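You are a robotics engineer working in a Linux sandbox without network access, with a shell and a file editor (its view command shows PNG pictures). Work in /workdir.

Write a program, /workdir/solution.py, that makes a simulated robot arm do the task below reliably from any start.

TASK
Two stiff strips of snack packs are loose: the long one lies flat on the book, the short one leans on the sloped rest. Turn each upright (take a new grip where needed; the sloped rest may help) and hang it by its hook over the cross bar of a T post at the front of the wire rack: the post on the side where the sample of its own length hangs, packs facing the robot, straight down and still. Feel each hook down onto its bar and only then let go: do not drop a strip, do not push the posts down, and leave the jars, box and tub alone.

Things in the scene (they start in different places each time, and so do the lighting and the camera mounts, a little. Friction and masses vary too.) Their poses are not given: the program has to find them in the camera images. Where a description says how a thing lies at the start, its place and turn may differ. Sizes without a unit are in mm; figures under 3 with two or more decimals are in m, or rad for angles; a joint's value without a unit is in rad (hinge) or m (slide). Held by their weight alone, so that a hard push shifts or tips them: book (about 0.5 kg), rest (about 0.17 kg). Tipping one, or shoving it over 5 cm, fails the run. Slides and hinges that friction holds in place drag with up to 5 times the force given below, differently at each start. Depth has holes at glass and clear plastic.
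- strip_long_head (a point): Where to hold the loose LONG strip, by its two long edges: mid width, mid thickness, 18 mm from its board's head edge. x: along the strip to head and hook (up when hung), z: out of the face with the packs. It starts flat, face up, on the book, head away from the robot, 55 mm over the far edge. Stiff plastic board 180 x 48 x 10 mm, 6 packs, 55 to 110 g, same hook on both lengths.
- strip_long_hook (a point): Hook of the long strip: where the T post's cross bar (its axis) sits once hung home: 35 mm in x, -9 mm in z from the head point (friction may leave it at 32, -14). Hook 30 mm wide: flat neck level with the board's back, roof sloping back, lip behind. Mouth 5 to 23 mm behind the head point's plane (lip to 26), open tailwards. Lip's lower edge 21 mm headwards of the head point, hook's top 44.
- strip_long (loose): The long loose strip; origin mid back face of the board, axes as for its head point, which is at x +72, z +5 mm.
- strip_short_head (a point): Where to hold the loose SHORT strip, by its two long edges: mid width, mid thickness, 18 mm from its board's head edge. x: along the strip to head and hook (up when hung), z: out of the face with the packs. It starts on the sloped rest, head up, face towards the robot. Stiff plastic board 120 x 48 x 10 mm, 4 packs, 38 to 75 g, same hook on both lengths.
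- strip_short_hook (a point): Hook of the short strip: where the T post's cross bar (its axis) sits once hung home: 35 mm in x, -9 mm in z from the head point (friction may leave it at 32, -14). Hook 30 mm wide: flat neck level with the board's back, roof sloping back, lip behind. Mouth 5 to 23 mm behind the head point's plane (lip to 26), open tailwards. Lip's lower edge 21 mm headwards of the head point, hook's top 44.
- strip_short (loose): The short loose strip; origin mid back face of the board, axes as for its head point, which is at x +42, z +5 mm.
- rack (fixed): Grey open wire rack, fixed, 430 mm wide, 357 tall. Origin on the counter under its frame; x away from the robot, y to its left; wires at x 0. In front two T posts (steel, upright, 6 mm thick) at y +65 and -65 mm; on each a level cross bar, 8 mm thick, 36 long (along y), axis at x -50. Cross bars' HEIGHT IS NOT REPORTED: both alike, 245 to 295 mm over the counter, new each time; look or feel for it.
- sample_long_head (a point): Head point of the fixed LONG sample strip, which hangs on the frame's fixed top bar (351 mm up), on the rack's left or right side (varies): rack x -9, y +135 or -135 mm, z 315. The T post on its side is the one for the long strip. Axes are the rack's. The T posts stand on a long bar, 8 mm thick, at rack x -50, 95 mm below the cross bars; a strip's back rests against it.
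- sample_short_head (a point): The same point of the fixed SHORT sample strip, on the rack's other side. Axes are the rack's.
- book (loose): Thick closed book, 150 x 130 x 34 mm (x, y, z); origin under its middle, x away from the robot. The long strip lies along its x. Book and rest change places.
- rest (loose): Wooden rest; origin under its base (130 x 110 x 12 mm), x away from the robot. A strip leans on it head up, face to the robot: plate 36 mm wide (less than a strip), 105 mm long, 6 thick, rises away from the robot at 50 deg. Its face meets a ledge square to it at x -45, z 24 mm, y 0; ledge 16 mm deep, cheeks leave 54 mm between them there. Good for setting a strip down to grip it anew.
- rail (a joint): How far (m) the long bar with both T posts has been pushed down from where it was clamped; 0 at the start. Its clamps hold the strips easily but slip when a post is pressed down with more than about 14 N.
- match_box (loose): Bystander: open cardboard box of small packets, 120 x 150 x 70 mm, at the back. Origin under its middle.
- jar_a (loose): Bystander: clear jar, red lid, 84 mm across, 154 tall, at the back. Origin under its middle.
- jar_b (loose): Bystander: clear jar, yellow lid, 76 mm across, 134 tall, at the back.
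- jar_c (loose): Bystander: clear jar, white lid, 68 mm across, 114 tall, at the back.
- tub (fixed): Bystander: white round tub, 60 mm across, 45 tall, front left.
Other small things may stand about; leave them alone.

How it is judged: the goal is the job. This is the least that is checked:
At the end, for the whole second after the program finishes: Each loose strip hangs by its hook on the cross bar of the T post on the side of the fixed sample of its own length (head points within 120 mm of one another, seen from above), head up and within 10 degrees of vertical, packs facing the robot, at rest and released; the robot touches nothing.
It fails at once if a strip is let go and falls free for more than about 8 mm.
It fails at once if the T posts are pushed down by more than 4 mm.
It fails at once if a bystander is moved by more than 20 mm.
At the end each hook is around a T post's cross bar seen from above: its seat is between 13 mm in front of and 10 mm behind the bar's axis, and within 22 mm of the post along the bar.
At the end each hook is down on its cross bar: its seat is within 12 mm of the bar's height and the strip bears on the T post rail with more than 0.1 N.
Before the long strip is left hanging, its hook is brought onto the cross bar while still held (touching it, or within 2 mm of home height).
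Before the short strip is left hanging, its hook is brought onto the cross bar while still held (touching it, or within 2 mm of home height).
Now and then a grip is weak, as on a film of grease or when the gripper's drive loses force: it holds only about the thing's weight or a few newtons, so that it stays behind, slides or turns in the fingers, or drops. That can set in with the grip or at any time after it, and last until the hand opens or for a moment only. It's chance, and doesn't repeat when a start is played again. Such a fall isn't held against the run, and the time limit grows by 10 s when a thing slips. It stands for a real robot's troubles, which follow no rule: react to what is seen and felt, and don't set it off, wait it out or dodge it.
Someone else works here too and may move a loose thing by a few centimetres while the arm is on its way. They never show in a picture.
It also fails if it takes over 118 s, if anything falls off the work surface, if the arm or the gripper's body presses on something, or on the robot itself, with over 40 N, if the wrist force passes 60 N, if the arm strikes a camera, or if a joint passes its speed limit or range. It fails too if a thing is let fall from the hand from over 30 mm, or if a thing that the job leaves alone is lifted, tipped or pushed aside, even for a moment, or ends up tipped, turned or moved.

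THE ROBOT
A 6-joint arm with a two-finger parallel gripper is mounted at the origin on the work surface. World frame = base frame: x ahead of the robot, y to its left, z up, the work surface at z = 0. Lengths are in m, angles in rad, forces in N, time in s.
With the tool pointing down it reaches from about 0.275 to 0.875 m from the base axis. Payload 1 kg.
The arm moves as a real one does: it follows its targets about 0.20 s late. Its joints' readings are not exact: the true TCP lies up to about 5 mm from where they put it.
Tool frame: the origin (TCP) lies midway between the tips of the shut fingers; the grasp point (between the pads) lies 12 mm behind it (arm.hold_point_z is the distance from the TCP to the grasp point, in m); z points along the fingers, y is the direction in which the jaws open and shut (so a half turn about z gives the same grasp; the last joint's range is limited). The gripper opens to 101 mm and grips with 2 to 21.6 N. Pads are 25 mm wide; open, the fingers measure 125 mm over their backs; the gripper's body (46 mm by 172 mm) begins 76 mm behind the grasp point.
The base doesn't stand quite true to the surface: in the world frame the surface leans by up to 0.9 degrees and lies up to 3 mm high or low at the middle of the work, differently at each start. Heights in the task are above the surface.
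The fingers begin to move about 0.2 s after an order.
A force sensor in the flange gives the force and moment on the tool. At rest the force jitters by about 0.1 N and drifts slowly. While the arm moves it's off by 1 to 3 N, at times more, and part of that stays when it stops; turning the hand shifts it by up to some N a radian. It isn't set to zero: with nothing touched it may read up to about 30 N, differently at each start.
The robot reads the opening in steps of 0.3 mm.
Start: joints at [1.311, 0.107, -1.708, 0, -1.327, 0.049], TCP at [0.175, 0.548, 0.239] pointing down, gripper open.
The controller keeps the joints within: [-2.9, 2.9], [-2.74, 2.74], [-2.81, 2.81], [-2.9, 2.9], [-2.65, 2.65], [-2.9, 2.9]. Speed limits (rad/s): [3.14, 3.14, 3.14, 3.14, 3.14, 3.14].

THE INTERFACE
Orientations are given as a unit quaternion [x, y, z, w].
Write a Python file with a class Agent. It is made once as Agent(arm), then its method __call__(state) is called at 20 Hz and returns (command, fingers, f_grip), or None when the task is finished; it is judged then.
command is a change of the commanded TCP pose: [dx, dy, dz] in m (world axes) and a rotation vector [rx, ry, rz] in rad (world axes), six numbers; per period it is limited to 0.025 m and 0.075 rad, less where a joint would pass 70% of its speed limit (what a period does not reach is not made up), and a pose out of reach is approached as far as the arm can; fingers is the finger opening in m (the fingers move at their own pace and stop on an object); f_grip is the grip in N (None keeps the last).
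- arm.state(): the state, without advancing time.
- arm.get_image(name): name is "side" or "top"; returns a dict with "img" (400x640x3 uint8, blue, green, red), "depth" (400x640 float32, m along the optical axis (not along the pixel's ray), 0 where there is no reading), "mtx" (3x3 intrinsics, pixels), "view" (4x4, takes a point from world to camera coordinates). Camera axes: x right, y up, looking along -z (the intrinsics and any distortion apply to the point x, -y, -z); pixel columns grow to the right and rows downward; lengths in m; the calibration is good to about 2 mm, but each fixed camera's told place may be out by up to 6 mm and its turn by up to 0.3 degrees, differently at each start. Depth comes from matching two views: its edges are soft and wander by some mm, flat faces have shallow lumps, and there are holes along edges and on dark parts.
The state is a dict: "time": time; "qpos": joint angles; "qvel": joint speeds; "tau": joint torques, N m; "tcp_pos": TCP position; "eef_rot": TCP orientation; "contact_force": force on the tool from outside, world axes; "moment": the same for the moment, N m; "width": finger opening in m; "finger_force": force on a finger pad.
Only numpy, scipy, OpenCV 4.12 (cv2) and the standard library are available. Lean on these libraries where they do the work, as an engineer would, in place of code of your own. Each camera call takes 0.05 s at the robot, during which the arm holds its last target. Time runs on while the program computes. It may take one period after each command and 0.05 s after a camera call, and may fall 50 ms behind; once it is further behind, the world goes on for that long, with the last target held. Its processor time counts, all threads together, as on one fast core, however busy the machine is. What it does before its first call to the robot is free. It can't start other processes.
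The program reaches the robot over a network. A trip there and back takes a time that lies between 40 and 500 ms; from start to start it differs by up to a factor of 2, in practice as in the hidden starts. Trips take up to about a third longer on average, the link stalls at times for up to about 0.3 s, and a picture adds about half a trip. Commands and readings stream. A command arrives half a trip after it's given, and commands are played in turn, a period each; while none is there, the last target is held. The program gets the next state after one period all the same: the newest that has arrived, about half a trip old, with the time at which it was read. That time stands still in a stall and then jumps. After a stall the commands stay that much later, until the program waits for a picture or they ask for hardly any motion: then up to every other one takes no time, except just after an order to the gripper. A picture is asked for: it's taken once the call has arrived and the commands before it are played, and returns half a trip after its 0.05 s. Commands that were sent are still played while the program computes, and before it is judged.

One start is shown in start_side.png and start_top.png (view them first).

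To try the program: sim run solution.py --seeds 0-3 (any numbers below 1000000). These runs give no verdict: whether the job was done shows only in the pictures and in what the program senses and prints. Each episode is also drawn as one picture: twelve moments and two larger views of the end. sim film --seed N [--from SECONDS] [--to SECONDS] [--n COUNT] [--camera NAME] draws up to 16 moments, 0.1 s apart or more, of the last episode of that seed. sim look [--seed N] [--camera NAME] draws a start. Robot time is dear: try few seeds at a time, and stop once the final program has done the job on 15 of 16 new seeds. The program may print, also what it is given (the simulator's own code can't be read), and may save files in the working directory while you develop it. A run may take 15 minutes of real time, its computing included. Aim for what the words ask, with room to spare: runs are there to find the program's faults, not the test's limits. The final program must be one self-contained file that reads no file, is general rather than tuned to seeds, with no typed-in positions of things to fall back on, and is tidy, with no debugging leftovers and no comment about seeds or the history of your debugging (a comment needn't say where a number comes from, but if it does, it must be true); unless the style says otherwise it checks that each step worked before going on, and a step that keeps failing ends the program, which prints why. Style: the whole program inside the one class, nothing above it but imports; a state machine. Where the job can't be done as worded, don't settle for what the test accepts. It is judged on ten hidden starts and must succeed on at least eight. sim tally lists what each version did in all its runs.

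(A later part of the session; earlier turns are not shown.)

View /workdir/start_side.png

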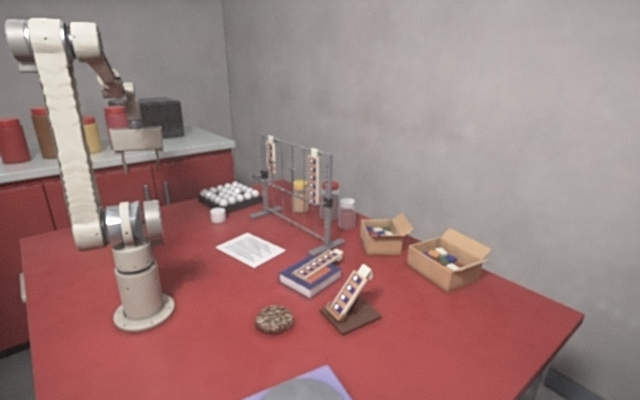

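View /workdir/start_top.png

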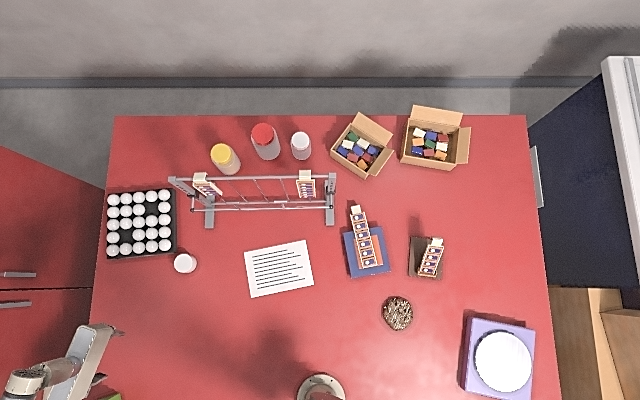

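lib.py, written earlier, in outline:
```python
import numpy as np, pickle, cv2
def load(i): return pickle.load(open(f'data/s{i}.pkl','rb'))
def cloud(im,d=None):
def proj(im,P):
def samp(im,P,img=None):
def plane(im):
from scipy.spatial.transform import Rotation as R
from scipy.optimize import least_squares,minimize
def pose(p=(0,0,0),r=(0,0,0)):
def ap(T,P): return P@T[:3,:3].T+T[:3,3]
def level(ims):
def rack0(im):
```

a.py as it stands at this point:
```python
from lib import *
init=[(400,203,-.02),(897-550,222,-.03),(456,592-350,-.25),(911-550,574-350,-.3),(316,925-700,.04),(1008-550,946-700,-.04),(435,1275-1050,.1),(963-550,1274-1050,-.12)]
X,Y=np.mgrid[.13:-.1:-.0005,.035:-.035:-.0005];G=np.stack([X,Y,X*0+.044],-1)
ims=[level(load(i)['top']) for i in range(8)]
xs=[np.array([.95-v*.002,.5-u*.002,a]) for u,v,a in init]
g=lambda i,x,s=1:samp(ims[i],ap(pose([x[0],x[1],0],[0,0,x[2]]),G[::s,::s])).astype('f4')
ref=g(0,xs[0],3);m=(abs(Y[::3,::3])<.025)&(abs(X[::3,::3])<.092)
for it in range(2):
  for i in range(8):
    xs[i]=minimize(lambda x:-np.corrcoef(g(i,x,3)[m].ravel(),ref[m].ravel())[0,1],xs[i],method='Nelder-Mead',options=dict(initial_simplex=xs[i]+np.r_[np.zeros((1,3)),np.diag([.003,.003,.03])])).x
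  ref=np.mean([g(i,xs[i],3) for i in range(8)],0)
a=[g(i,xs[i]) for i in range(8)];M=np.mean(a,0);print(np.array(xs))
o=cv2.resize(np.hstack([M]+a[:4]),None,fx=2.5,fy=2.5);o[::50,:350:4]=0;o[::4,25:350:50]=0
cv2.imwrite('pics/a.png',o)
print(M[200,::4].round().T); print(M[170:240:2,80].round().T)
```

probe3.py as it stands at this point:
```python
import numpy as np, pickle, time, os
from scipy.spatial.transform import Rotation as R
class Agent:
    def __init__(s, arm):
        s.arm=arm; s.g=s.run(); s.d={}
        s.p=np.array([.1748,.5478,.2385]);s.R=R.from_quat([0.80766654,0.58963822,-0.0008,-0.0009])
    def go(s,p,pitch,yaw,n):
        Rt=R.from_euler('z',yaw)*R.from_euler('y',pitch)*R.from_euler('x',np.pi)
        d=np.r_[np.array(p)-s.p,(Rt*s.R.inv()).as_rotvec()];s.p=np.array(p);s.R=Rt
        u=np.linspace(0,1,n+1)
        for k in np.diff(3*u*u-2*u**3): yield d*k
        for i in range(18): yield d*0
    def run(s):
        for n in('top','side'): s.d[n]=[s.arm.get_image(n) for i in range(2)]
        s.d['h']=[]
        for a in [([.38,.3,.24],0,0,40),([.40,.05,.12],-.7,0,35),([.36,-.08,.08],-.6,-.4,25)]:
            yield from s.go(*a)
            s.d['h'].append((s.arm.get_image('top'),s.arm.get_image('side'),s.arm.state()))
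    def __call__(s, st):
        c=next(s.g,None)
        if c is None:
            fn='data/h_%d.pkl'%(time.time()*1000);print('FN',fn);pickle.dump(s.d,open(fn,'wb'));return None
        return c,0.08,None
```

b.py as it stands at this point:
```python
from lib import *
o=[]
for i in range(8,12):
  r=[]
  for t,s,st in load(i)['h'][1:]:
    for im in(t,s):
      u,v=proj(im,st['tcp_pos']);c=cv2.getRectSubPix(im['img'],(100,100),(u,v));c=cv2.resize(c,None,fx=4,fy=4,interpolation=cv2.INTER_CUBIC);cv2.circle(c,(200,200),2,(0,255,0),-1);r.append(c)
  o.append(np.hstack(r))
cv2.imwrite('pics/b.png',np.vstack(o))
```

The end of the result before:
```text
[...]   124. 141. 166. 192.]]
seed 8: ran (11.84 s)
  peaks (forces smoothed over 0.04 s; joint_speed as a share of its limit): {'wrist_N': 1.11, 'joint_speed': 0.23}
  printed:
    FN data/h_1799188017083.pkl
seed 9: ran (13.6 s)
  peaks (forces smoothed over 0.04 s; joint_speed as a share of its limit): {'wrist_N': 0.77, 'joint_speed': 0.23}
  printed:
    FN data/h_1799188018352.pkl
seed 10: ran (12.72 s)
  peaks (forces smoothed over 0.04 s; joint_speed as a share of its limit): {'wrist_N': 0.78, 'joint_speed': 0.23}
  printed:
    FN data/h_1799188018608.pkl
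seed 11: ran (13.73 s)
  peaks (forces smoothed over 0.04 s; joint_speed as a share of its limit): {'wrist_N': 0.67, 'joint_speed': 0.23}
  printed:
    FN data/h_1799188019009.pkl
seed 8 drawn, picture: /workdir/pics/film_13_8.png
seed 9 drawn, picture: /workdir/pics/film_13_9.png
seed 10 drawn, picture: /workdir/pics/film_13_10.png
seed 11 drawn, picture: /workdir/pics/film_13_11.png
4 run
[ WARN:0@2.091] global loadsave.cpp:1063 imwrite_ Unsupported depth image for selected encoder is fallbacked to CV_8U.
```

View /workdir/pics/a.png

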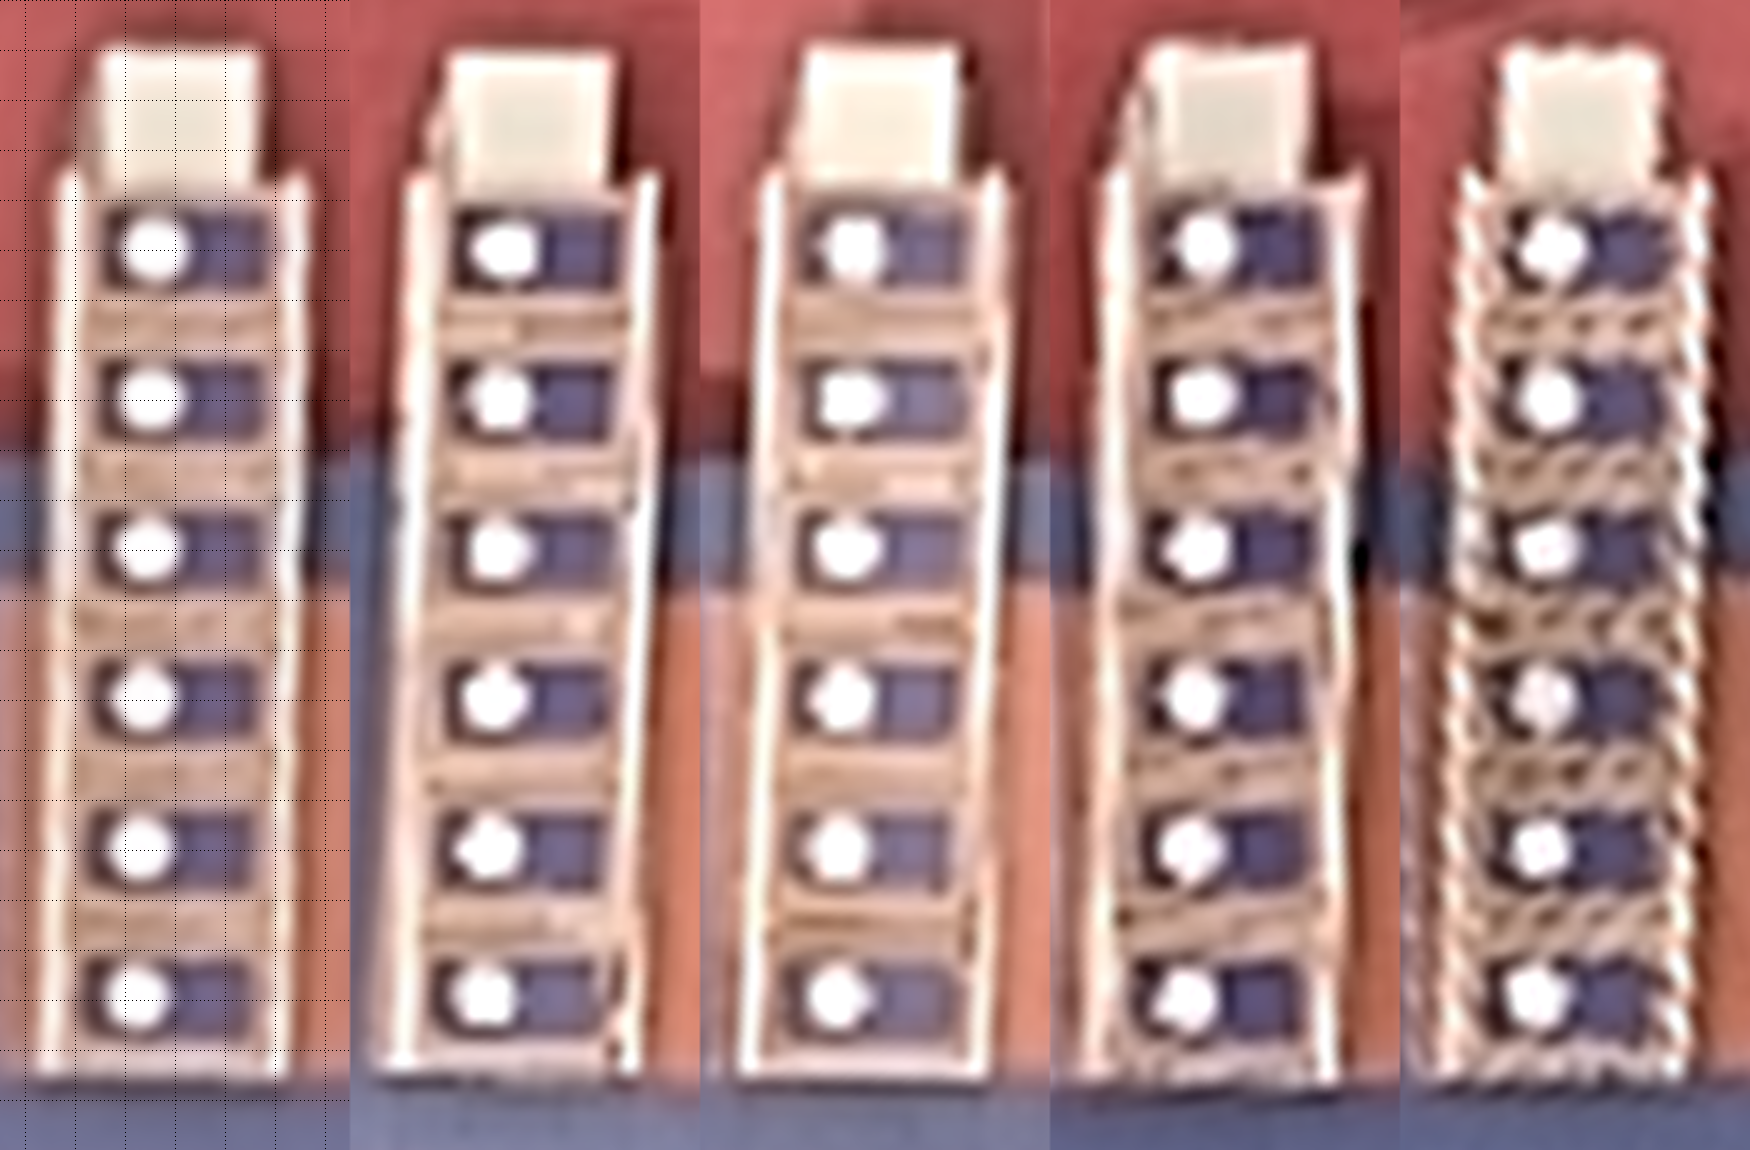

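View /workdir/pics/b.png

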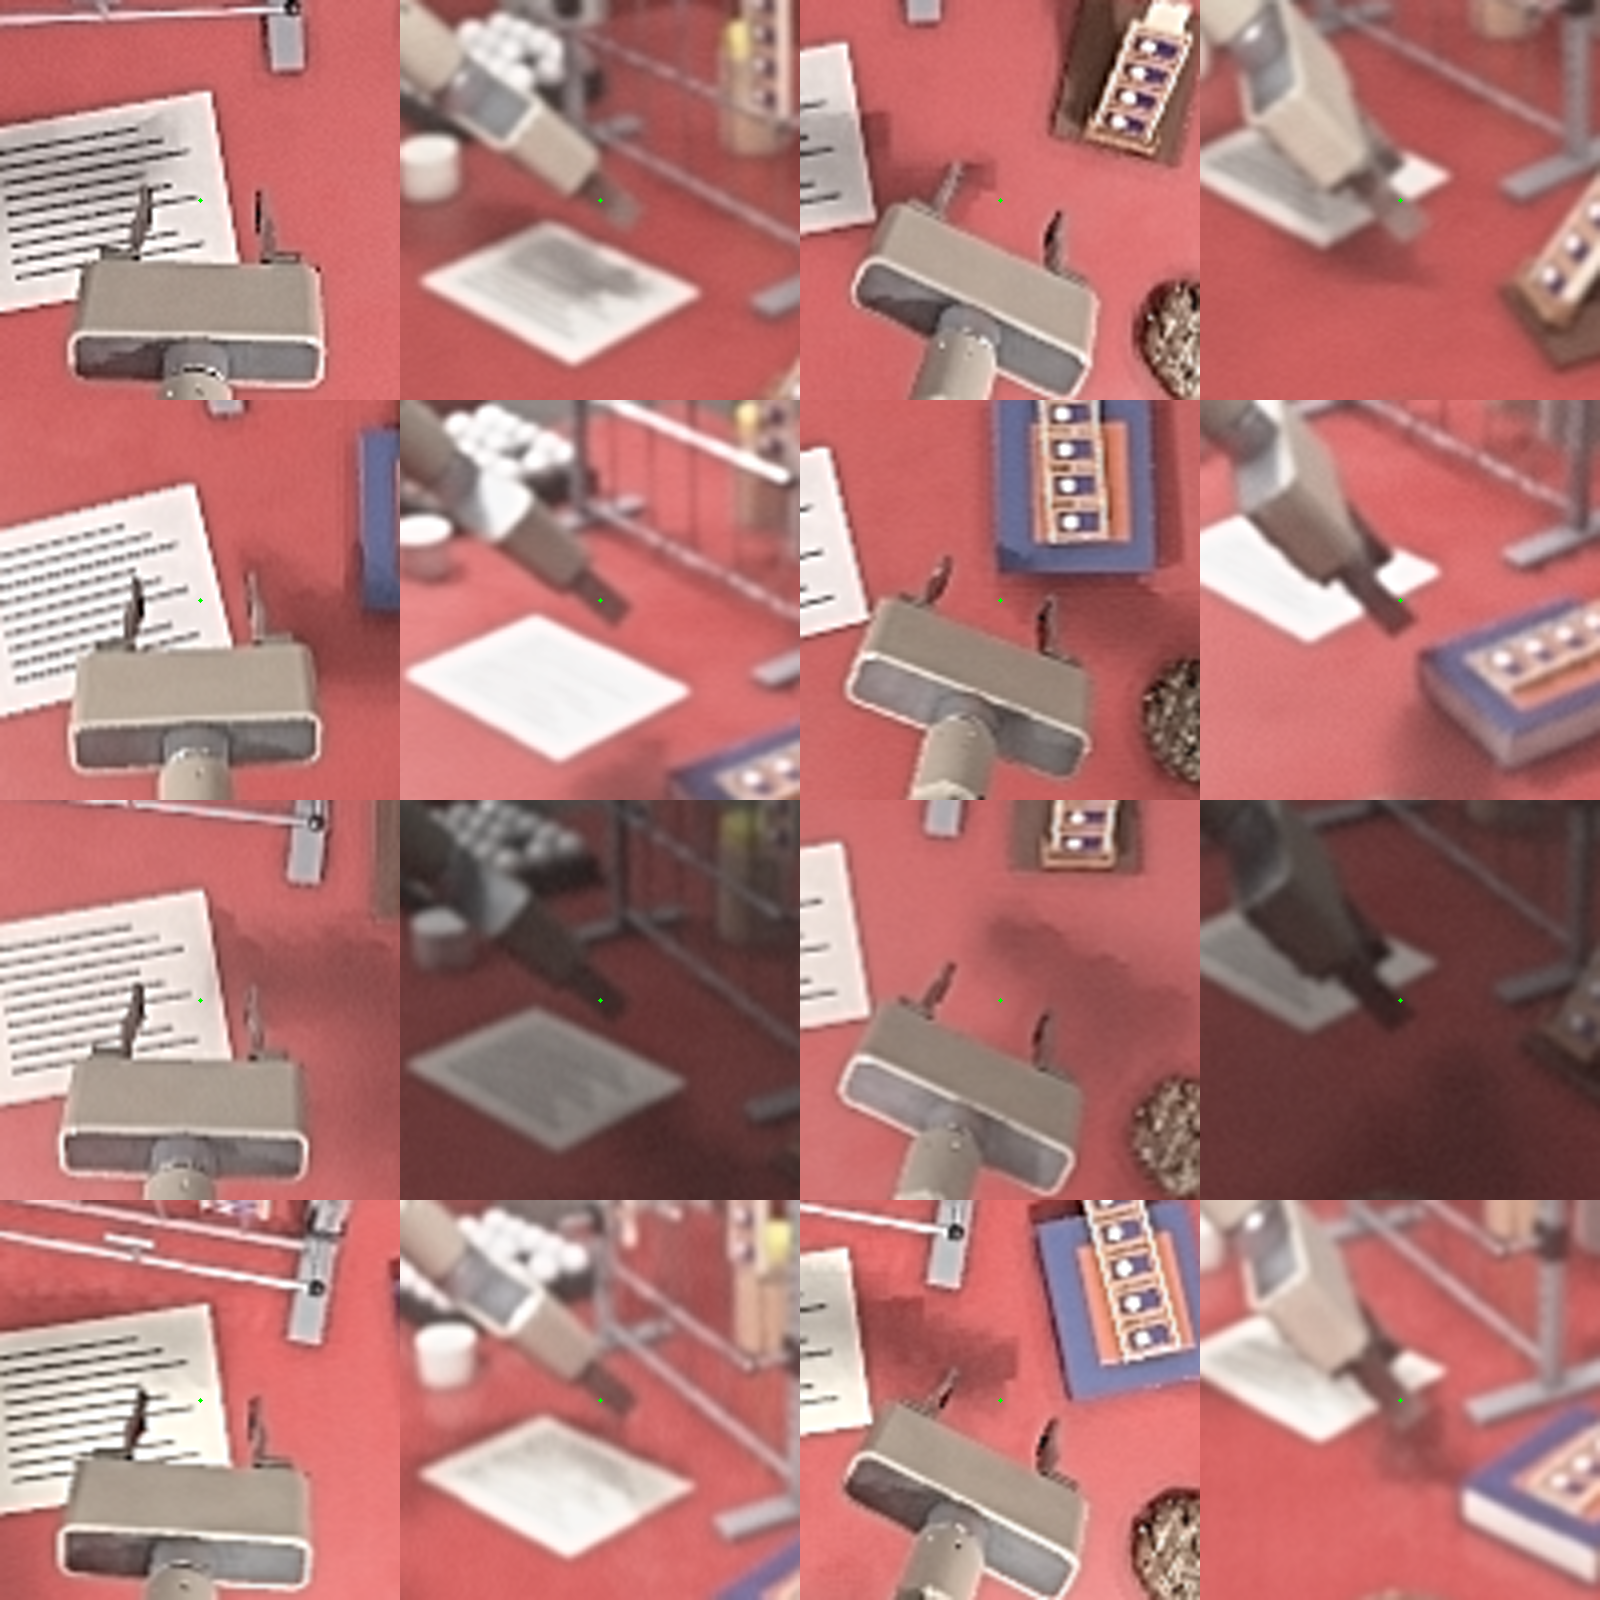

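```bash
cd /workdir; cat > vis.py <<'E'
import cv2
import numpy as np
from scipy.optimize import least_squares, minimize
from scipy.spatial import cKDTree
from scipy.spatial.transform import Rotation


class Agent:
    PACKS = {"short": 4, "long": 6}
    PITCH = 0.030
    PRINT_Z = 0.008
    DOT_Y = 0.006

    # ------------------------------------------------------------------ geometry

    @staticmethod
    def pose(p=(0, 0, 0), yaw=0.0, pitch=0.0, roll=0.0):
        T = np.eye(4)
        T[:3, :3] = Rotation.from_euler("ZYX", [yaw, pitch, roll]).as_matrix()
        T[:3, 3] = p
        return T

    @staticmethod
    def apply(T, points):
        return np.asarray(points) @ T[:3, :3].T + T[:3, 3]

    @staticmethod
    def grid(xs, ys, zs):
        return np.stack(np.meshgrid(xs, ys, zs, indexing="ij"), -1).reshape(-1, 3).astype(float)

    @staticmethod
    def heading(T):
        """Yaw of a frame whose y axis is about level."""
        return np.arctan2(-T[0, 1], T[1, 1])

    @staticmethod
    def maximise(score, steps):
        """Local maximum of score near zero; steps sets the scale of each parameter."""
        steps = np.asarray(steps, float)
        n = len(steps)
        found = minimize(lambda u: -score(u * steps), np.zeros(n), method="Nelder-Mead",
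                         options=dict(initial_simplex=np.vstack([np.zeros(n), np.eye(n)]),
                                      xatol=0.04, fatol=np.inf, maxfev=60 * n))
        return found.x * steps, -found.fun

    # ------------------------------------------------------------------- cameras

    def prepare(self, name, shot):
        """Refer a picture to the counter frame."""
        if name not in self.correction:
            self.correction[name] = self.fit_counter(shot)
        return dict(name=name, img=shot["img"].astype(np.float32), depth=shot["depth"],
                    mtx=shot["mtx"], view=shot["view"] @ self.correction[name])

    def cloud(self, shot):
        """A point for every pixel, NaN where there is no depth."""
        d, K = np.where(shot["depth"] > 0, shot["depth"], np.nan), shot["mtx"]
        v, u = np.indices(d.shape)
        points = np.stack([(u - K[0, 2]) / K[0, 0] * d, (K[1, 2] - v) / K[1, 1] * d, -d], -1)
        return self.apply(np.linalg.inv(shot["view"]), points)

    def project(self, shot, points):
        c, K = self.apply(shot["view"], points), shot["mtx"]
        return c[..., :2] / c[..., 2:] * (-K[0, 0], K[1, 1]) + K[:2, 2]

    def sample(self, shot, image, points):
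        uv = self.project(shot, points).astype(np.float32)
        values = cv2.remap(image, uv.reshape(-1, uv.shape[-2], 2), None, cv2.INTER_LINEAR)
        return values.reshape(uv.shape[:-1] + image.shape[2:])

    def fit_counter(self, shot):
        """Pose of the counter in the world as this camera has it."""
        p = self.cloud(shot)[::2, ::2].reshape(-1, 3)
        p = p[(p[:, 0] > 0.15) & (np.hypot(p[:, 0], p[:, 1]) < 0.85) & (abs(p[:, 2]) < 0.03)]
        A = np.c_[p[:, :2], np.ones(len(p))]
        flat = np.ones(len(p), bool)
        for band in (0.012, 0.007, 0.006, 0.006):
            plane = np.linalg.lstsq(A[flat], p[flat, 2], rcond=None)[0]
            flat = abs(A @ plane - p[:, 2]) < band
        return self.pose((0, 0, plane[2]), pitch=-plane[0], roll=plane[1])

    # -------------------------------------------------------------- seeing strips

    def pack_matcher(self, shot, near, packs):
        """Function of a strip pose: how well each listed pack (0 at the head) matches the print.

        The print is blurred as this camera blurs a strip at the pose `near`."""
        x, y = np.mgrid[-30:31, -30:31]
        art = np.empty(x.shape + (3,), np.float32)
        art[:] = (150, 170, 205)
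        art[(abs(x) <= 8) & (abs(y) <= 16)] = (125, 95, 105)
        art[np.hypot(x, y - 1000 * self.DOT_Y) <= 5.6] = (245, 245, 245)
        uv = self.project(shot, self.apply(near, [(0, 0, 0), (0.001, 0, 0), (0, 0.001, 0)]))
        blur = {"top": 0.5, "side": 0.9}[shot["name"]]
        along, across = np.minimum(blur / np.linalg.norm(uv[1:] - uv[0], axis=1), 7)
        art = cv2.GaussianBlur(art, (0, 0), sigmaX=across, sigmaY=along)
        cut = np.s_[18:43:3, 12:49:3]
        art = art[cut].reshape(-1, 3)
        art -= art.mean(0)
        art /= np.linalg.norm(art)
        one = np.c_[x[cut].ravel() / 1000, y[cut].ravel() / 1000, np.full(len(art), self.PRINT_Z)]
        points = one + np.array([(0.003 - self.PITCH * k, 0, 0) for k in packs])[:, None]

        def match(T):
            seen = self.sample(shot, shot["img"], self.apply(T, points))
            seen -= seen.mean(1, keepdims=True)
            return (seen * art).sum((1, 2)) / np.sqrt((seen ** 2).sum((1, 2)) + art.size)
        return match

    def strip_scorer(self, shots, kind, near):
        """Function of a strip pose, 1 at best: all its packs are seen, and none beyond its ends."""
        n = self.PACKS[kind]
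        matchers = [self.pack_matcher(shot, near, range(-1, n + 1)) for shot in shots]

        def score(T):
            m = np.array([match(T) for match in matchers])
            inside = np.maximum(m[:, 1:-1], 0) ** 2
            beyond = np.clip((m[:, [0, -1]] - 0.55) / 0.15, 0, 1)
            return (inside.sum() - beyond.sum()) / inside.size
        return score

    def strip_guesses(self, top, kind):
        """Poses of a face-up strip that would explain a row of white dots, best first."""
        grey = top["img"][..., 1]
        spot = cv2.GaussianBlur(grey, (0, 0), 0.9) - cv2.GaussianBlur(grey, (0, 0), 2.0)
        dots = self.cloud(top)[(spot == cv2.dilate(spot, np.ones((5, 5)))) & (spot > 12)]
        dots = dots[(dots[:, 2] > 0.004) & (dots[:, 2] < 0.17) & (np.hypot(dots[:, 0], dots[:, 1]) < 0.9)]
        tree = cKDTree(dots)
        rows = []
        for i, j in tree.query_pairs(2.3 * self.PITCH):
            middle = (dots[i] + dots[j]) / 2
            if np.linalg.norm(dots[i] - dots[j]) < 1.7 * self.PITCH or tree.query(middle)[0] > 0.008:
                continue
            for d in (dots[i] - dots[j], dots[j] - dots[i]):
                slope = np.arctan2(d[2], np.hypot(d[0], d[1]))
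                if abs(slope) < 1.25:
                    T = self.pose(middle, np.arctan2(d[1], d[0]), -slope)
                    T = T @ self.pose((-0.003, -self.DOT_Y, -self.PRINT_Z))
                    rows.append((self.pack_matcher(top, T, (-1, 0, 1))(T).mean(), T))
        guesses = []
        for quality, T in sorted(rows, key=lambda row: -row[0])[:10]:
            if quality > 0.4:
                score = self.strip_scorer([top], kind, T)
                heads = [T @ self.pose((k * self.PITCH, 0, 0)) for k in range(1, self.PACKS[kind] - 1)]
                guesses += [(score(head), head) for head in heads]
        return [T for _, T in sorted(guesses, key=lambda guess: -guess[0])[:3]]

    def refine_strip(self, shots, kind, guess, free=False):
        """Best (score, pose) near a guess: shifted and turned on its support, or free in space."""
        score = self.strip_scorer(shots, kind, guess)
        middle = self.apply(guess, (0.018 - self.PITCH * self.PACKS[kind] / 2, 0, 0))
        frame = self.pose(middle, self.heading(guess))
        local = np.linalg.inv(frame) @ guess

        def moved(u):
            x, y, yaw, z, pitch = np.r_[u, 0, 0][:5]
            return frame @ self.pose((x, y, z), yaw, pitch) @ local
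        u, best = self.maximise(lambda u: score(moved(u)), [0.002, 0.002, 0.03, 0.003, 0.04][:5 if free else 3])
        return best, moved(u)

    def strip_at_start(self, top, kind):
        """Pose of a strip from the top camera alone, given the height and slope of its support."""
        height, slope = {"long": (0.039, 0.0), "short": (0.1053, np.radians(50))}[kind]
        eye = np.linalg.inv(top["view"])[:3, 3]
        back = self.PITCH * self.PACKS[kind] / 2 - 0.018
        fits = []
        for guess in self.strip_guesses(top, kind):
            ray = self.apply(guess, (-back, 0, 0)) - eye
            middle = eye + ray * (height - back * np.sin(slope) - eye[2]) / ray[2]
            guess = self.pose(middle, self.heading(guess), -slope) @ self.pose((back, 0, 0))
            fits.append(self.refine_strip([top], kind, guess))
        return max(fits, key=lambda fit: fit[0], default=(0.0, None))

    # ------------------------------------------------------------ seeing the rack

    def contrast(self, shot, image, T, points, offset):
        """Image at the points of frame T, less the mean of the image at +-offset from them."""
        v = self.sample(shot, image, self.apply(T, np.stack([points, points + offset, points - offset])))
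        return v[0] - (v[1] + v[2]) / 2

    def edge(self, shot, image, T, points, outward):
        """Image just inside the points of frame T, less the image just outside them."""
        v = self.sample(shot, image, self.apply(T, np.stack([points - outward, points + outward])))
        return (v[0] - v[1]).mean()

    @staticmethod
    def paleness(shot):
        """High on steel and white plastic, low on the red counter."""
        img = shot["img"]
        return cv2.GaussianBlur(img[..., 1] - 0.4 * img[..., 2], (0, 0), 0.6) / 100

    def hook_outline(self, top, pale, T):
        """How well the hook of an upright strip at T is outlined, seen from above."""
        sides = sum(self.edge(top, pale, T, self.grid([0.040], [0.015 * s], np.linspace(-0.022, -0.006, 7)),
                              np.array([0, 0.002 * s, 0])) for s in (1, -1))
        rear = self.edge(top, pale, T, self.grid([0.036], np.linspace(-0.011, 0.011, 9), [-0.026]),
                         np.array([0, 0, -0.002]))
        return (sides + rear) / 3

    def upright(self, rack, head):
        """Pose of a strip hanging straight, packs to the robot, with its head at a point of the rack."""
        return rack @ self.pose(head, pitch=-np.pi / 2)

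    def find_rack(self, top):
        """Rack pose: roughly from the depth of uprights and samples, then from its outlines."""
        p = self.cloud(top).reshape(-1, 3)
        p = p[(p[:, 0] > 0.4) & (np.hypot(p[:, 0], p[:, 1]) < 0.9) & (p[:, 2] > 0.26) & (p[:, 2] < 0.37)]
        if len(p) < 50:
            return None

        def misses(u):
            x, y, _ = self.apply(np.linalg.inv(self.pose((u[0], u[1], 0), u[2])), p).T
            return np.minimum(np.hypot(x + 0.012, np.maximum(abs(abs(y) - 0.135) - 0.01, 0)),
                              np.hypot(x + 0.005, abs(y) - 0.205))
        start = [np.median(p[:, 0]), np.percentile(p[:, 1], [2, 98]).mean(), -np.polyfit(p[:, 1], p[:, 0], 1)[0]]
        u = min((least_squares(misses, np.add(start, (0, dy, 0)), loss="cauchy", f_scale=0.01)
                 for dy in (-0.03, 0, 0.03)), key=lambda fit: fit.cost).x
        rough = self.pose((u[0], u[1], 0), u[2])
        pale = self.paleness(top)
        top_bar = self.grid([0], np.r_[-0.19:-0.16:0.005, -0.11:0.11:0.005, 0.165:0.19:0.005], [0.351])

        def outline(u):
            T = rough @ self.pose((u[0], u[1], 0), u[2])
            total = 3 * self.contrast(top, pale, T, top_bar, np.array([0.008, 0, 0])).mean()
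            for side in (1, -1):
                total += self.hook_outline(top, pale, self.upright(T, (-0.009, 0.135 * side, 0.315)))
                for s in (1, -1):
                    foot = self.grid(np.linspace(-0.075, -0.04, 10), [0.205 * side + 0.015 * s], [0.007])
                    total += 0.25 * self.edge(top, pale, T, foot, np.array([0, 0.0025 * s, 0]))
            return total
        u, q = self.maximise(outline, [0.003, 0.003, 0.01])
        self.dbg = (u, q)
        return rough @ self.pose((u[0], u[1], 0), u[2])

    def register_side(self, side, strips):
        """Shift the side camera so that it sees strips and samples where the top camera does."""
        things = [(T, self.pack_matcher(side, T, range(self.PACKS[kind]))) for kind, T in strips.items()]
        for y in (0.135, -0.135):
            T = self.upright(self.rack, (-0.009, y, 0.315))
            things.append((T, self.pack_matcher(side, T, range(4))))
        to_rack = np.linalg.inv(self.rack)

        def shift(u):
            return self.rack @ self.pose(u[:3], u[3]) @ to_rack

        def agreement(u):
            S = shift(u)
            prior = 0.01 * np.sum((u / (0.008, 0.008, 0.004, 0.005)) ** 2)
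            return sum(match(S @ T).mean() for T, match in things) - prior
        right = to_rack[:3, :3] @ side["view"][0, :3]
        start = max((np.r_[right * d, 0] for d in np.arange(-0.021, 0.022, 0.003)), key=agreement)
        u, _ = self.maximise(lambda u: agreement(start + u), [0.003, 0.003, 0.002, 0.004])
        S = shift(start + u)
        self.dbg = (start + u, np.array([match(S @ T).mean() for T, match in things]))
        self.correction["side"] = self.correction["side"] @ S
        side["view"] = side["view"] @ S

    def long_side(self, top, side):
        """+1 if the sample with a fifth and sixth pack hangs on the rack's left, else -1."""
        p = self.apply(np.linalg.inv(self.rack), self.cloud(top).reshape(-1, 3))
        evidence = {}
        self.dbg = []
        for s in (1, -1):
            T = self.upright(self.rack, (-0.009, 0.135 * s, 0.315))
            tail = self.apply(T, self.grid(np.linspace(-0.145, -0.12, 6), np.linspace(-0.012, 0.012, 5), [0.006]))
            depth = -self.apply(top["view"], tail)[:, 2]
            solid = np.mean(abs(self.sample(top, top["depth"], tail) - depth) < 0.04)
            evidence[s] = solid + self.pack_matcher(side, T, (4, 5))(T).mean()
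            self.dbg += [solid, evidence[s] - solid]
        return max(evidence, key=evidence.get)

    def bar_height(self, top, side):
        """Height of the cross bars, from the long bar (side view) and its black end knobs (top view)."""
        heights = np.arange(0.241, 0.2995, 0.0005)
        steel = np.log(cv2.GaussianBlur(side["img"][..., 1], (0, 0), 0.5) + 10)
        light = np.log(cv2.GaussianBlur(top["img"][..., 2], (0, 0), 1.2) + 10)
        pale = self.paleness(top)
        rail = self.grid([0], np.linspace(-0.19, 0.19, 60), [-0.095])
        cross = self.grid([0], np.r_[-0.079:-0.05:0.004, 0.051:0.08:0.004], [0])
        knobs = self.grid([0], [-0.205, 0.205], [-0.095])
        up = np.array([0, 0, 0.009])
        scores = []
        for h in heights:
            T = self.rack @ self.pose((-0.05, 0, h))
            scores.append([2 * self.contrast(side, steel, T, rail, up).mean(),
                           self.contrast(side, steel, T, cross, up).mean(),
                           -self.contrast(top, light, T, knobs, np.array([0, 0.01, 0])).mean(),
                           0.5 * self.contrast(top, pale, T, rail, np.array([0.007, 0, 0])).mean()])
        scores = np.array(scores)
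        self.dbg = (heights[scores.argmax(0)], scores.max(0))
        return heights[scores.sum(1).argmax()]
E
cat > a.py <<'E'
from lib import *
from vis import Agent
import time
S=[]
for i in range(12):
  d=load(i);a=Agent();a.correction={};t0=time.process_time()
  top=a.prepare('top',d['top'][0]);side=a.prepare('side',d['side'][0])
  a.rack=a.find_rack(top);print(i,'rack',a.rack[:2,3],a.dbg)
  st={}
  for k in a.PACKS:
    q,T=a.strip_at_start(top,k);st[k]=T
    print('  ',k,round(q,2),T[:3,3],round(a.heading(T),3))
  a.register_side(side,st);print('   side',a.dbg);S.append(a.dbg[0])
  print('   long',a.long_side(top,side),np.array(a.dbg))
  print('   h',round(a.bar_height(top,side),4),a.dbg,time.process_time()-t0)
  for k in a.PACKS:
    q,T=a.refine_strip([top,side],k,a.strip_guesses(top,k)[0],True);D=np.linalg.inv(st[k])@T;print('   free',round(q,2),D[:3,3]*1e3,np.degrees(R.from_matrix(D[:3,:3]).as_rotvec()))
print(np.mean(S,0),np.std(S,0))
E
OMP_NUM_THREADS=1 python3 a.py
```

```text
0 rack [0.6143 0.1656] (array([-0.0051,  0.0014,  0.0033]), np.float64(4.043811321258545))
   short 0.77 [ 0.4965 -0.1374  0.1053] 0.106
   long 0.8 [ 0.6207 -0.3027  0.039 ] -0.046
   side (array([-0.004 , -0.0093,  0.0026, -0.0076]), array([0.7666, 0.7725, 0.3075, 0.6208], dtype=float32))
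   long -1 [0.0333 0.2096 0.5333 0.4194]
   h 0.2765 (array([0.2755, 0.277 , 0.2725, 0.28  ]), array([0.7248, 0.4541, 0.41  , 0.3117], dtype=float32)) 0.8227619549999999
   free 0.6 [  17.7705 -178.066  -123.1226] [-4.6221 47.6615 -9.433 ]
   free 0.7 [ 0.1548  0.1353 -0.5129] [-0.0003  0.17    0.2246]
1 rack [0.5973 0.2498] (array([-0.0064,  0.0008,  0.0055]), np.float64(4.03754997253418))
   short 0.71 [ 0.4559 -0.3794  0.1053] 0.083
   long 0.78 [ 0.581  -0.1952  0.039 ] -0.048
   side (array([ 0.007 , -0.0185, -0.    , -0.0099]), array([0.8121, 0.7354, 0.6606, 0.761 ], dtype=float32))
   long 1 [0.0667 0.2959 0.1    0.0181]
   h 0.288 (array([0.2875, 0.288 , 0.288 , 0.2885]), array([0.6435, 0.2316, 0.4108, 0.3951], dtype=float32)) 1.0290296890000001
   free 0.6 [  37.1945  174.4362 -150.8767] [-2.2792 53.0057 -5.2477]
   free 0.68 [-0.0332  0.1192 -0.9844] [-0.0001  0.0941  0.1292]
2 rack [0.5714 0.1956] (array([-0.0049,  0.0022,  0.0069]), np.float64(3.0009703636169434))
   short 0.73 [ 0.4691 -0.1934  0.1053] -0.051
   long 0.82 [ 0.5427 -0.4286  0.039 ] -0.246
   side (array([ 0.0027,  0.0036, -0.0057, -0.0021]), array([0.7879, 0.7635, 0.3817, 0.5636], dtype=float32))
   long -1 [ 0.     -0.0528  0.      0.436 ]
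   h 0.2585 (array([0.2585, 0.2595, 0.2545, 0.2495]), array([0.3664, 0.5431, 0.4015, 0.183 ], dtype=float32)) 0.9579973540000002
   free 0.68 [-0.2301  0.1642 -0.1717] [0.0277 0.5402 0.0235]
   free 0.7 [-0.036  -0.0154  0.0821] [ 0.      0.0933 -0.0538]
3 rack [0.6574 0.1652] (array([-0.003 ,  0.0003, -0.0064]), np.float64(2.971082925796509))
   short 0.67 [ 0.4608 -0.4247  0.1053] 0.003
   long 0.79 [ 0.5779 -0.2447  0.039 ] -0.316
   side (array([-0.0003, -0.0009,  0.0009, -0.0049]), array([0.7639, 0.2678, 0.4082, 0.6143], dtype=float32))
   long -1 [0.0667 0.0346 0.0667 0.4525]
   h 0.273 (array([0.2745, 0.272 , 0.2625, 0.268 ]), array([0.3869, 0.2909, 0.4198, 0.187 ], dtype=float32)) 1.1906811590000004
   free 0.64 [0.7044 0.7976 0.7145] [0.4452 0.1136 0.3743]
   free 0.45 [-0.0375 -0.2325 -1.5225] [ 0.0005  0.5825 -0.0942]
4 rack [0.5891 0.2176] (array([-0.0052, -0.0002,  0.0057]), np.float64(3.9389281272888184))
   short 0.66 [ 0.4604 -0.3091  0.1053] -0.036
   long 0.71 [ 0.5737 -0.1301  0.039 ] 0.05
   side (array([-0.0036, -0.013 ,  0.0059, -0.0003]), array([0.8511, 0.7281, 0.4126, 0.6161], dtype=float32))
   long 1 [0.3333 0.0137 0.0667 0.08  ]
   h 0.2875 (array([0.2875, 0.2875, 0.299 , 0.2855]), array([0.156 , 0.1446, 0.2793, 0.3086], dtype=float32)) 0.6584467690000002
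   free 0.58 [-21.0982 175.6847 -79.736 ] [ 1.2257 50.1005  2.6352]
   free 0.64 [ 0.021   0.1169 -1.4999] [-0.0003  0.3468  0.0868]
5 rack [0.613  0.2193] (array([-0.0059,  0.0014,  0.0041]), np.float64(3.577711582183838))
   short 0.13 [ 0.5171 -0.4081  0.1053] -0.007
   long 0.81 [ 0.5335 -0.4174  0.039 ] -0.051
   side (array([-0.003 , -0.0043,  0.0024, -0.0019]), array([0.1169, 0.7942, 0.5054, 0.6743], dtype=float32))
   long -1 [0.0333 0.1018 0.1667 0.7086]
   h 0.267 (array([0.2665, 0.2675, 0.299 , 0.2685]), array([0.6113, 0.3598, 0.4016, 0.2461], dtype=float32)) 1.143008537
   free 0.61 [-40.0778  -7.3087 -55.4713] [ 0.0879 49.8737  0.188 ]
   free 0.73 [-0.028   0.1528  0.2642] [-0.      0.0916  0.0129]
6 rack [0.5903 0.1972] (array([-0.007 ,  0.0001, -0.0102]), np.float64(3.4881389141082764))
   short 0.65 [ 0.5426 -0.1374  0.1053] 0.199
   long 0.78 [ 0.5743 -0.3621  0.039 ] 0.079
   side (array([ 0.0042, -0.0057,  0.0015, -0.0116]), array([0.7613, 0.8171, 0.4363, 0.7155], dtype=float32))
   long -1 [ 0.     -0.0818  0.0667  0.5404]
   h 0.2815 (array([0.2805, 0.2865, 0.282 , 0.283 ]), array([0.2334, 0.0578, 0.2825, 0.4008], dtype=float32)) 0.8692640210000011
   free 0.66 [ -61.2708 -225.8518  -33.1226] [-2.2606 53.4712 -5.2635]
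   free 0.73 [ 0.1005  0.1492 -0.6833] [-0.0004  0.323   0.1389]
7 rack [0.6176 0.1901] (array([-0.0032,  0.0007, -0.0091]), np.float64(3.5042169094085693))
   short 0.69 [ 0.5683 -0.1741  0.1053] -0.171
   long 0.79 [ 0.5774 -0.34    0.039 ] -0.151
   side (array([-0.0063, -0.0023,  0.0041, -0.0051]), array([0.7486, 0.4419, 0.2423, 0.69  ], dtype=float32))
   long 1 [0.2    0.2631 0.1333 0.1203]
   h 0.2485 (array([0.251 , 0.248 , 0.2425, 0.248 ]), array([0.1528, 0.2066, 0.4701, 0.3404], dtype=float32)) 0.7888213719999992
   free 0.63 [-0.0004  0.0441  0.1352] [-0.1744  0.0001 -0.1463]
   free 0.5 [ 0.1229 -0.1804 -1.3703] [ 0.      0.6269 -0.0002]
8 rack [0.5775 0.1906] (array([-0.0034,  0.0012,  0.0022]), np.float64(3.265672445297241))
   short 0.7 [ 0.4895 -0.1997  0.1053] -0.227
   long 0.72 [ 0.5398 -0.3949  0.039 ] 0.008
   side (array([-0.0027, -0.0095,  0.0081, -0.0059]), array([0.8139, 0.8054, 0.6694, 0.7542], dtype=float32))
   long -1 [0.0333 0.214  0.4    0.736 ]
   h 0.2705 (array([0.271 , 0.2695, 0.271 , 0.2705]), array([0.2351, 0.1503, 0.3843, 0.235 ], dtype=float32)) 0.8354458299999994
   free 0.68 [-0.1818  0.1265  0.1779] [-0.2327 -0.053  -0.1951]
   free 0.69 [-0.0871  0.1282 -0.5977] [-0.0003  0.1829  0.1571]
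9 rack [0.6253 0.2311] (array([-0.005 ,  0.0013,  0.0077]), np.float64(3.730687379837036))
   short 0.71 [ 0.5036 -0.4045  0.1053] -0.015
   long 0.8 [ 0.5714 -0.15    0.039 ] 0.005
   side (array([-0.0125, -0.0012,  0.002 , -0.    ]), array([0.8148, 0.7197, 0.5254, 0.6595], dtype=float32))
   long -1 [0.0333 0.162  0.1333 0.3287]
   h 0.2895 (array([0.2895, 0.2905, 0.2765, 0.2915]), array([0.7725, 0.4052, 0.2705, 0.2949], dtype=float32)) 0.7521060630000012
   free 0.6 [-10.5587 256.8941 -92.0625] [ 1.582  49.83    3.3808]
   free 0.68 [-0.1342  0.1501 -1.4031] [-0.0005  0.3602  0.1575]
10 rack [0.6002 0.1667] (array([-0.0033,  0.0029,  0.0074]), np.float64(3.6712441444396973))
   short 0.73 [ 0.5584 -0.1483  0.1053] 0.016
   long 0.78 [ 0.5822 -0.3963  0.039 ] -0.106
   side (array([-0.0027,  0.003 ,  0.0025, -0.0062]), array([0.7265, 0.8171, 0.3463, 0.6409], dtype=float32))
   long 1 [ 0.3667  0.1931  0.0333 -0.0047]
   h 0.2795 (array([0.2785, 0.2815, 0.285 , 0.278 ]), array([0.2297, 0.0953, 0.2635, 0.3382], dtype=float32)) 0.58838875
   free 0.64 [-0.4923  0.2529 -0.304 ] [0.0148 0.4199 0.0125]
   free 0.73 [ 0.0314  0.0957 -0.1814] [-0.      0.0014  0.1188]
11 rack [0.56   0.1618] (array([-0.0058, -0.0011, -0.0007]), np.float64(3.6146082878112793))
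   short 0.64 [ 0.4465 -0.371   0.1053] -0.198
   long 0.76 [ 0.5649 -0.1627  0.039 ] 0.285
   side (array([ 0.0069, -0.0049,  0.0019, -0.0045]), array([0.8289, 0.7608, 0.5015, 0.6879], dtype=float32))
   long 1 [ 0.5     0.2669  0.     -0.3307]
   h 0.2505 (array([0.25  , 0.25  , 0.2535, 0.253 ]), array([0.2504, 0.1256, 0.3847, 0.2987], dtype=float32)) 0.6512684409999991
   free 0.67 [0.3013 0.2638 0.6578] [ 0.0622 -0.2662  0.0519]
   free 0.69 [-0.0475  0.2399 -1.6053] [-0.0008  0.4843  0.1781]
[-0.0012 -0.0053  0.0022 -0.005 ] [0.0054 0.0062 0.0032 0.0034]
```

```bash
cd /workdir; python3 - <<'E'
s=open('probe3.py').read()
s=s.replace("[([.38,.3,.24],0,0,40),([.40,.05,.12],-.7,0,35),([.36,-.08,.08],-.6,-.4,25)]","[([.38,.3,.24],0,0,40),([.42,-.02,.17],-.75,0,35),([.33,-.05,.15],-.75,1.5,50),([.33,-.0,.15],.75,1.5,50),([.33,-.05,.1],0,0,50),([.33,-.05,.016],0,0,25)]")
s=s.replace("    def __call__","""        f0=s.st['contact_force'];s.d['t']=[]
        while s.st['contact_force'][2]-f0[2]<4:
            s.d['t'].append(s.st);yield np.array([0,0,-.0002,0,0,0])
        for i in range(40): s.d['t'].append(s.st);yield np.zeros(6)
        for i in range(40): s.d['t'].append(s.st);yield np.array([0,0,.0002,0,0,0])
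    def __call__""").replace("        c=next","        s.st=st;c=next").replace("c,0.08","c,0.01")
open('probe4.py','w').write(s)
E
sim run probe4.py --seeds 12-14 | tee o.txt; i=12; for f in $(grep FN o.txt | awk '{print $2}'); do mv $f data/s$i.pkl; i=$((i+1)); done
cat > b.py <<'E'
from lib import *
o=[]
for i in range(12,15):
  d=load(i);r=[]
  for t,s,st in d['h'][1:4]:
      T=pose(st['tcp_pos'],R.from_quat(st['eef_rot']).as_rotvec());sg=np.sign(T[2,0])
      Z,Y=np.mgrid[0.02:-.25:-.0005,-.11:.11:.0005]
      g=samp(t,ap(T,np.stack([Z*0+.023*sg,Y,Z],-1)));g[::40,::3]=0;g[::3,20::40]=0;r.append(g)
  o.append(np.hstack(r))
  f0=d['t'][0]['contact_force']
  print([(round(s['tcp_pos'][2]*1e3,1).item(),round((s['contact_force']-f0)[2],1).item()) for s in d['t'][-100::3]])
cv2.imwrite('pics/b.png',np.vstack(o))
E
python3 b.py
```

View /workdir/pics/b.png

```text
seed 12: ran (34.8 s)
  peaks (forces smoothed over 0.04 s; joint_speed as a share of its limit): {'wrist_N': 13.86, 'joint_speed': 0.6}
  printed:
    FN data/h_1799188233563.pkl
seed 13: ran (35.84 s)
  peaks (forces smoothed over 0.04 s; joint_speed as a share of its limit): {'wrist_N': 15.83, 'joint_speed': 0.59}
  printed:
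    FN data/h_1799188234803.pkl
seed 14: ran (34.95 s)
  peaks (forces smoothed over 0.04 s; joint_speed as a share of its limit): {'wrist_N': 14.62, 'joint_speed': 0.59}
  printed:
    FN data/h_1799188232144.pkl
seed 12 drawn, picture: /workdir/pics/film_16_12.png
seed 13 drawn, picture: /workdir/pics/film_16_13.png
seed 14 drawn, picture: /workdir/pics/film_16_14.png
3 run
[(1.0, 0.0), (0.3, 0.0), (-0.3, 0.0), (-0.8, 0.0), (-1.5, 0.2), (-2.0, -0.0), (-2.2, 3.0), (-2.2, 5.4), (-2.2, 9.1), (-2.2, 11.9), (-2.2, 13.1), (-2.2, 12.7), (-2.2, 13.4), (-2.2, 13.2), (-2.2, 13.3), (-2.2, 13.3), (-2.2, 13.3), (-2.2, 13.3), (-2.2, 13.0), (-2.2, 13.1), (-2.2, 13.4), (-2.2, 13.3), (-2.2, 13.2), (-2.2, 13.3), (-2.2, 12.4), (-2.2, 10.7), (-2.2, 8.1), (-2.2, 5.2), (-2.2, 2.3), (-2.1, -0.9), (-2.1, -0.7), (-1.0, -0.5), (-0.3, -0.7), (0.5, -0.6)]
[(4.2, 0.2), (3.6, -0.2), (3.0, -0.3), (2.4, -0.4), (1.8, -0.1), (1.2, 0.7), (1.0, 1.9), (0.9, 5.6), (0.9, 8.7), (0.8, 11.0), (0.8, 14.0), (0.8, 15.2), (0.8, 15.3), (0.8, 15.5), (0.8, 15.4), (0.8, 15.4), (0.8, 15.4), (0.8, 15.5), (0.8, 15.3), (0.8, 15.6), (0.8, 15.3), (0.8, 15.1), (0.8, 15.3), (0.8, 15.4), (0.8, 14.7), (0.8, 12.5), (0.8, 9.9), (0.9, 7.5), (0.9, 5.0), (0.9, 2.9), (1.0, 0.4), (1.8, 0.3), (2.3, 0.1), (2.9, 0.0)]
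[(0.2, -0.1), (-0.4, 0.2), (-0.9, -0.0), (-1.6, -0.2), (-2.2, -0.2), (-2.8, 1.0), (-2.9, 2.8), (-2.9, 7.1), (-2.9, 9.6), (-2.9, 12.6), (-2.9, 13.6), (-2.9, 13.9), (-2.9, 13.8), (-2.9, 14.1), (-2.9, 14.1), (-2.9, 14.2), (-2.9, 13.9), (-2.9, 13.9), (-2.9, 13.9), (-2.9, 13.8), (-2.9, 14.0), (-2.9, 13.7), (-2.9, 14.1), (-2.9, 14.0), (-2.9, 12.3), (-2.9, 9.9), (-2.9, 7.0), (-2.9, 4.4), (-2.8, 2.2), (-2.7, -0.2), (-1.9, -0.4), (-1.4, -0.8), (-0.8, -0.7), (0.2, -1.1)]
```

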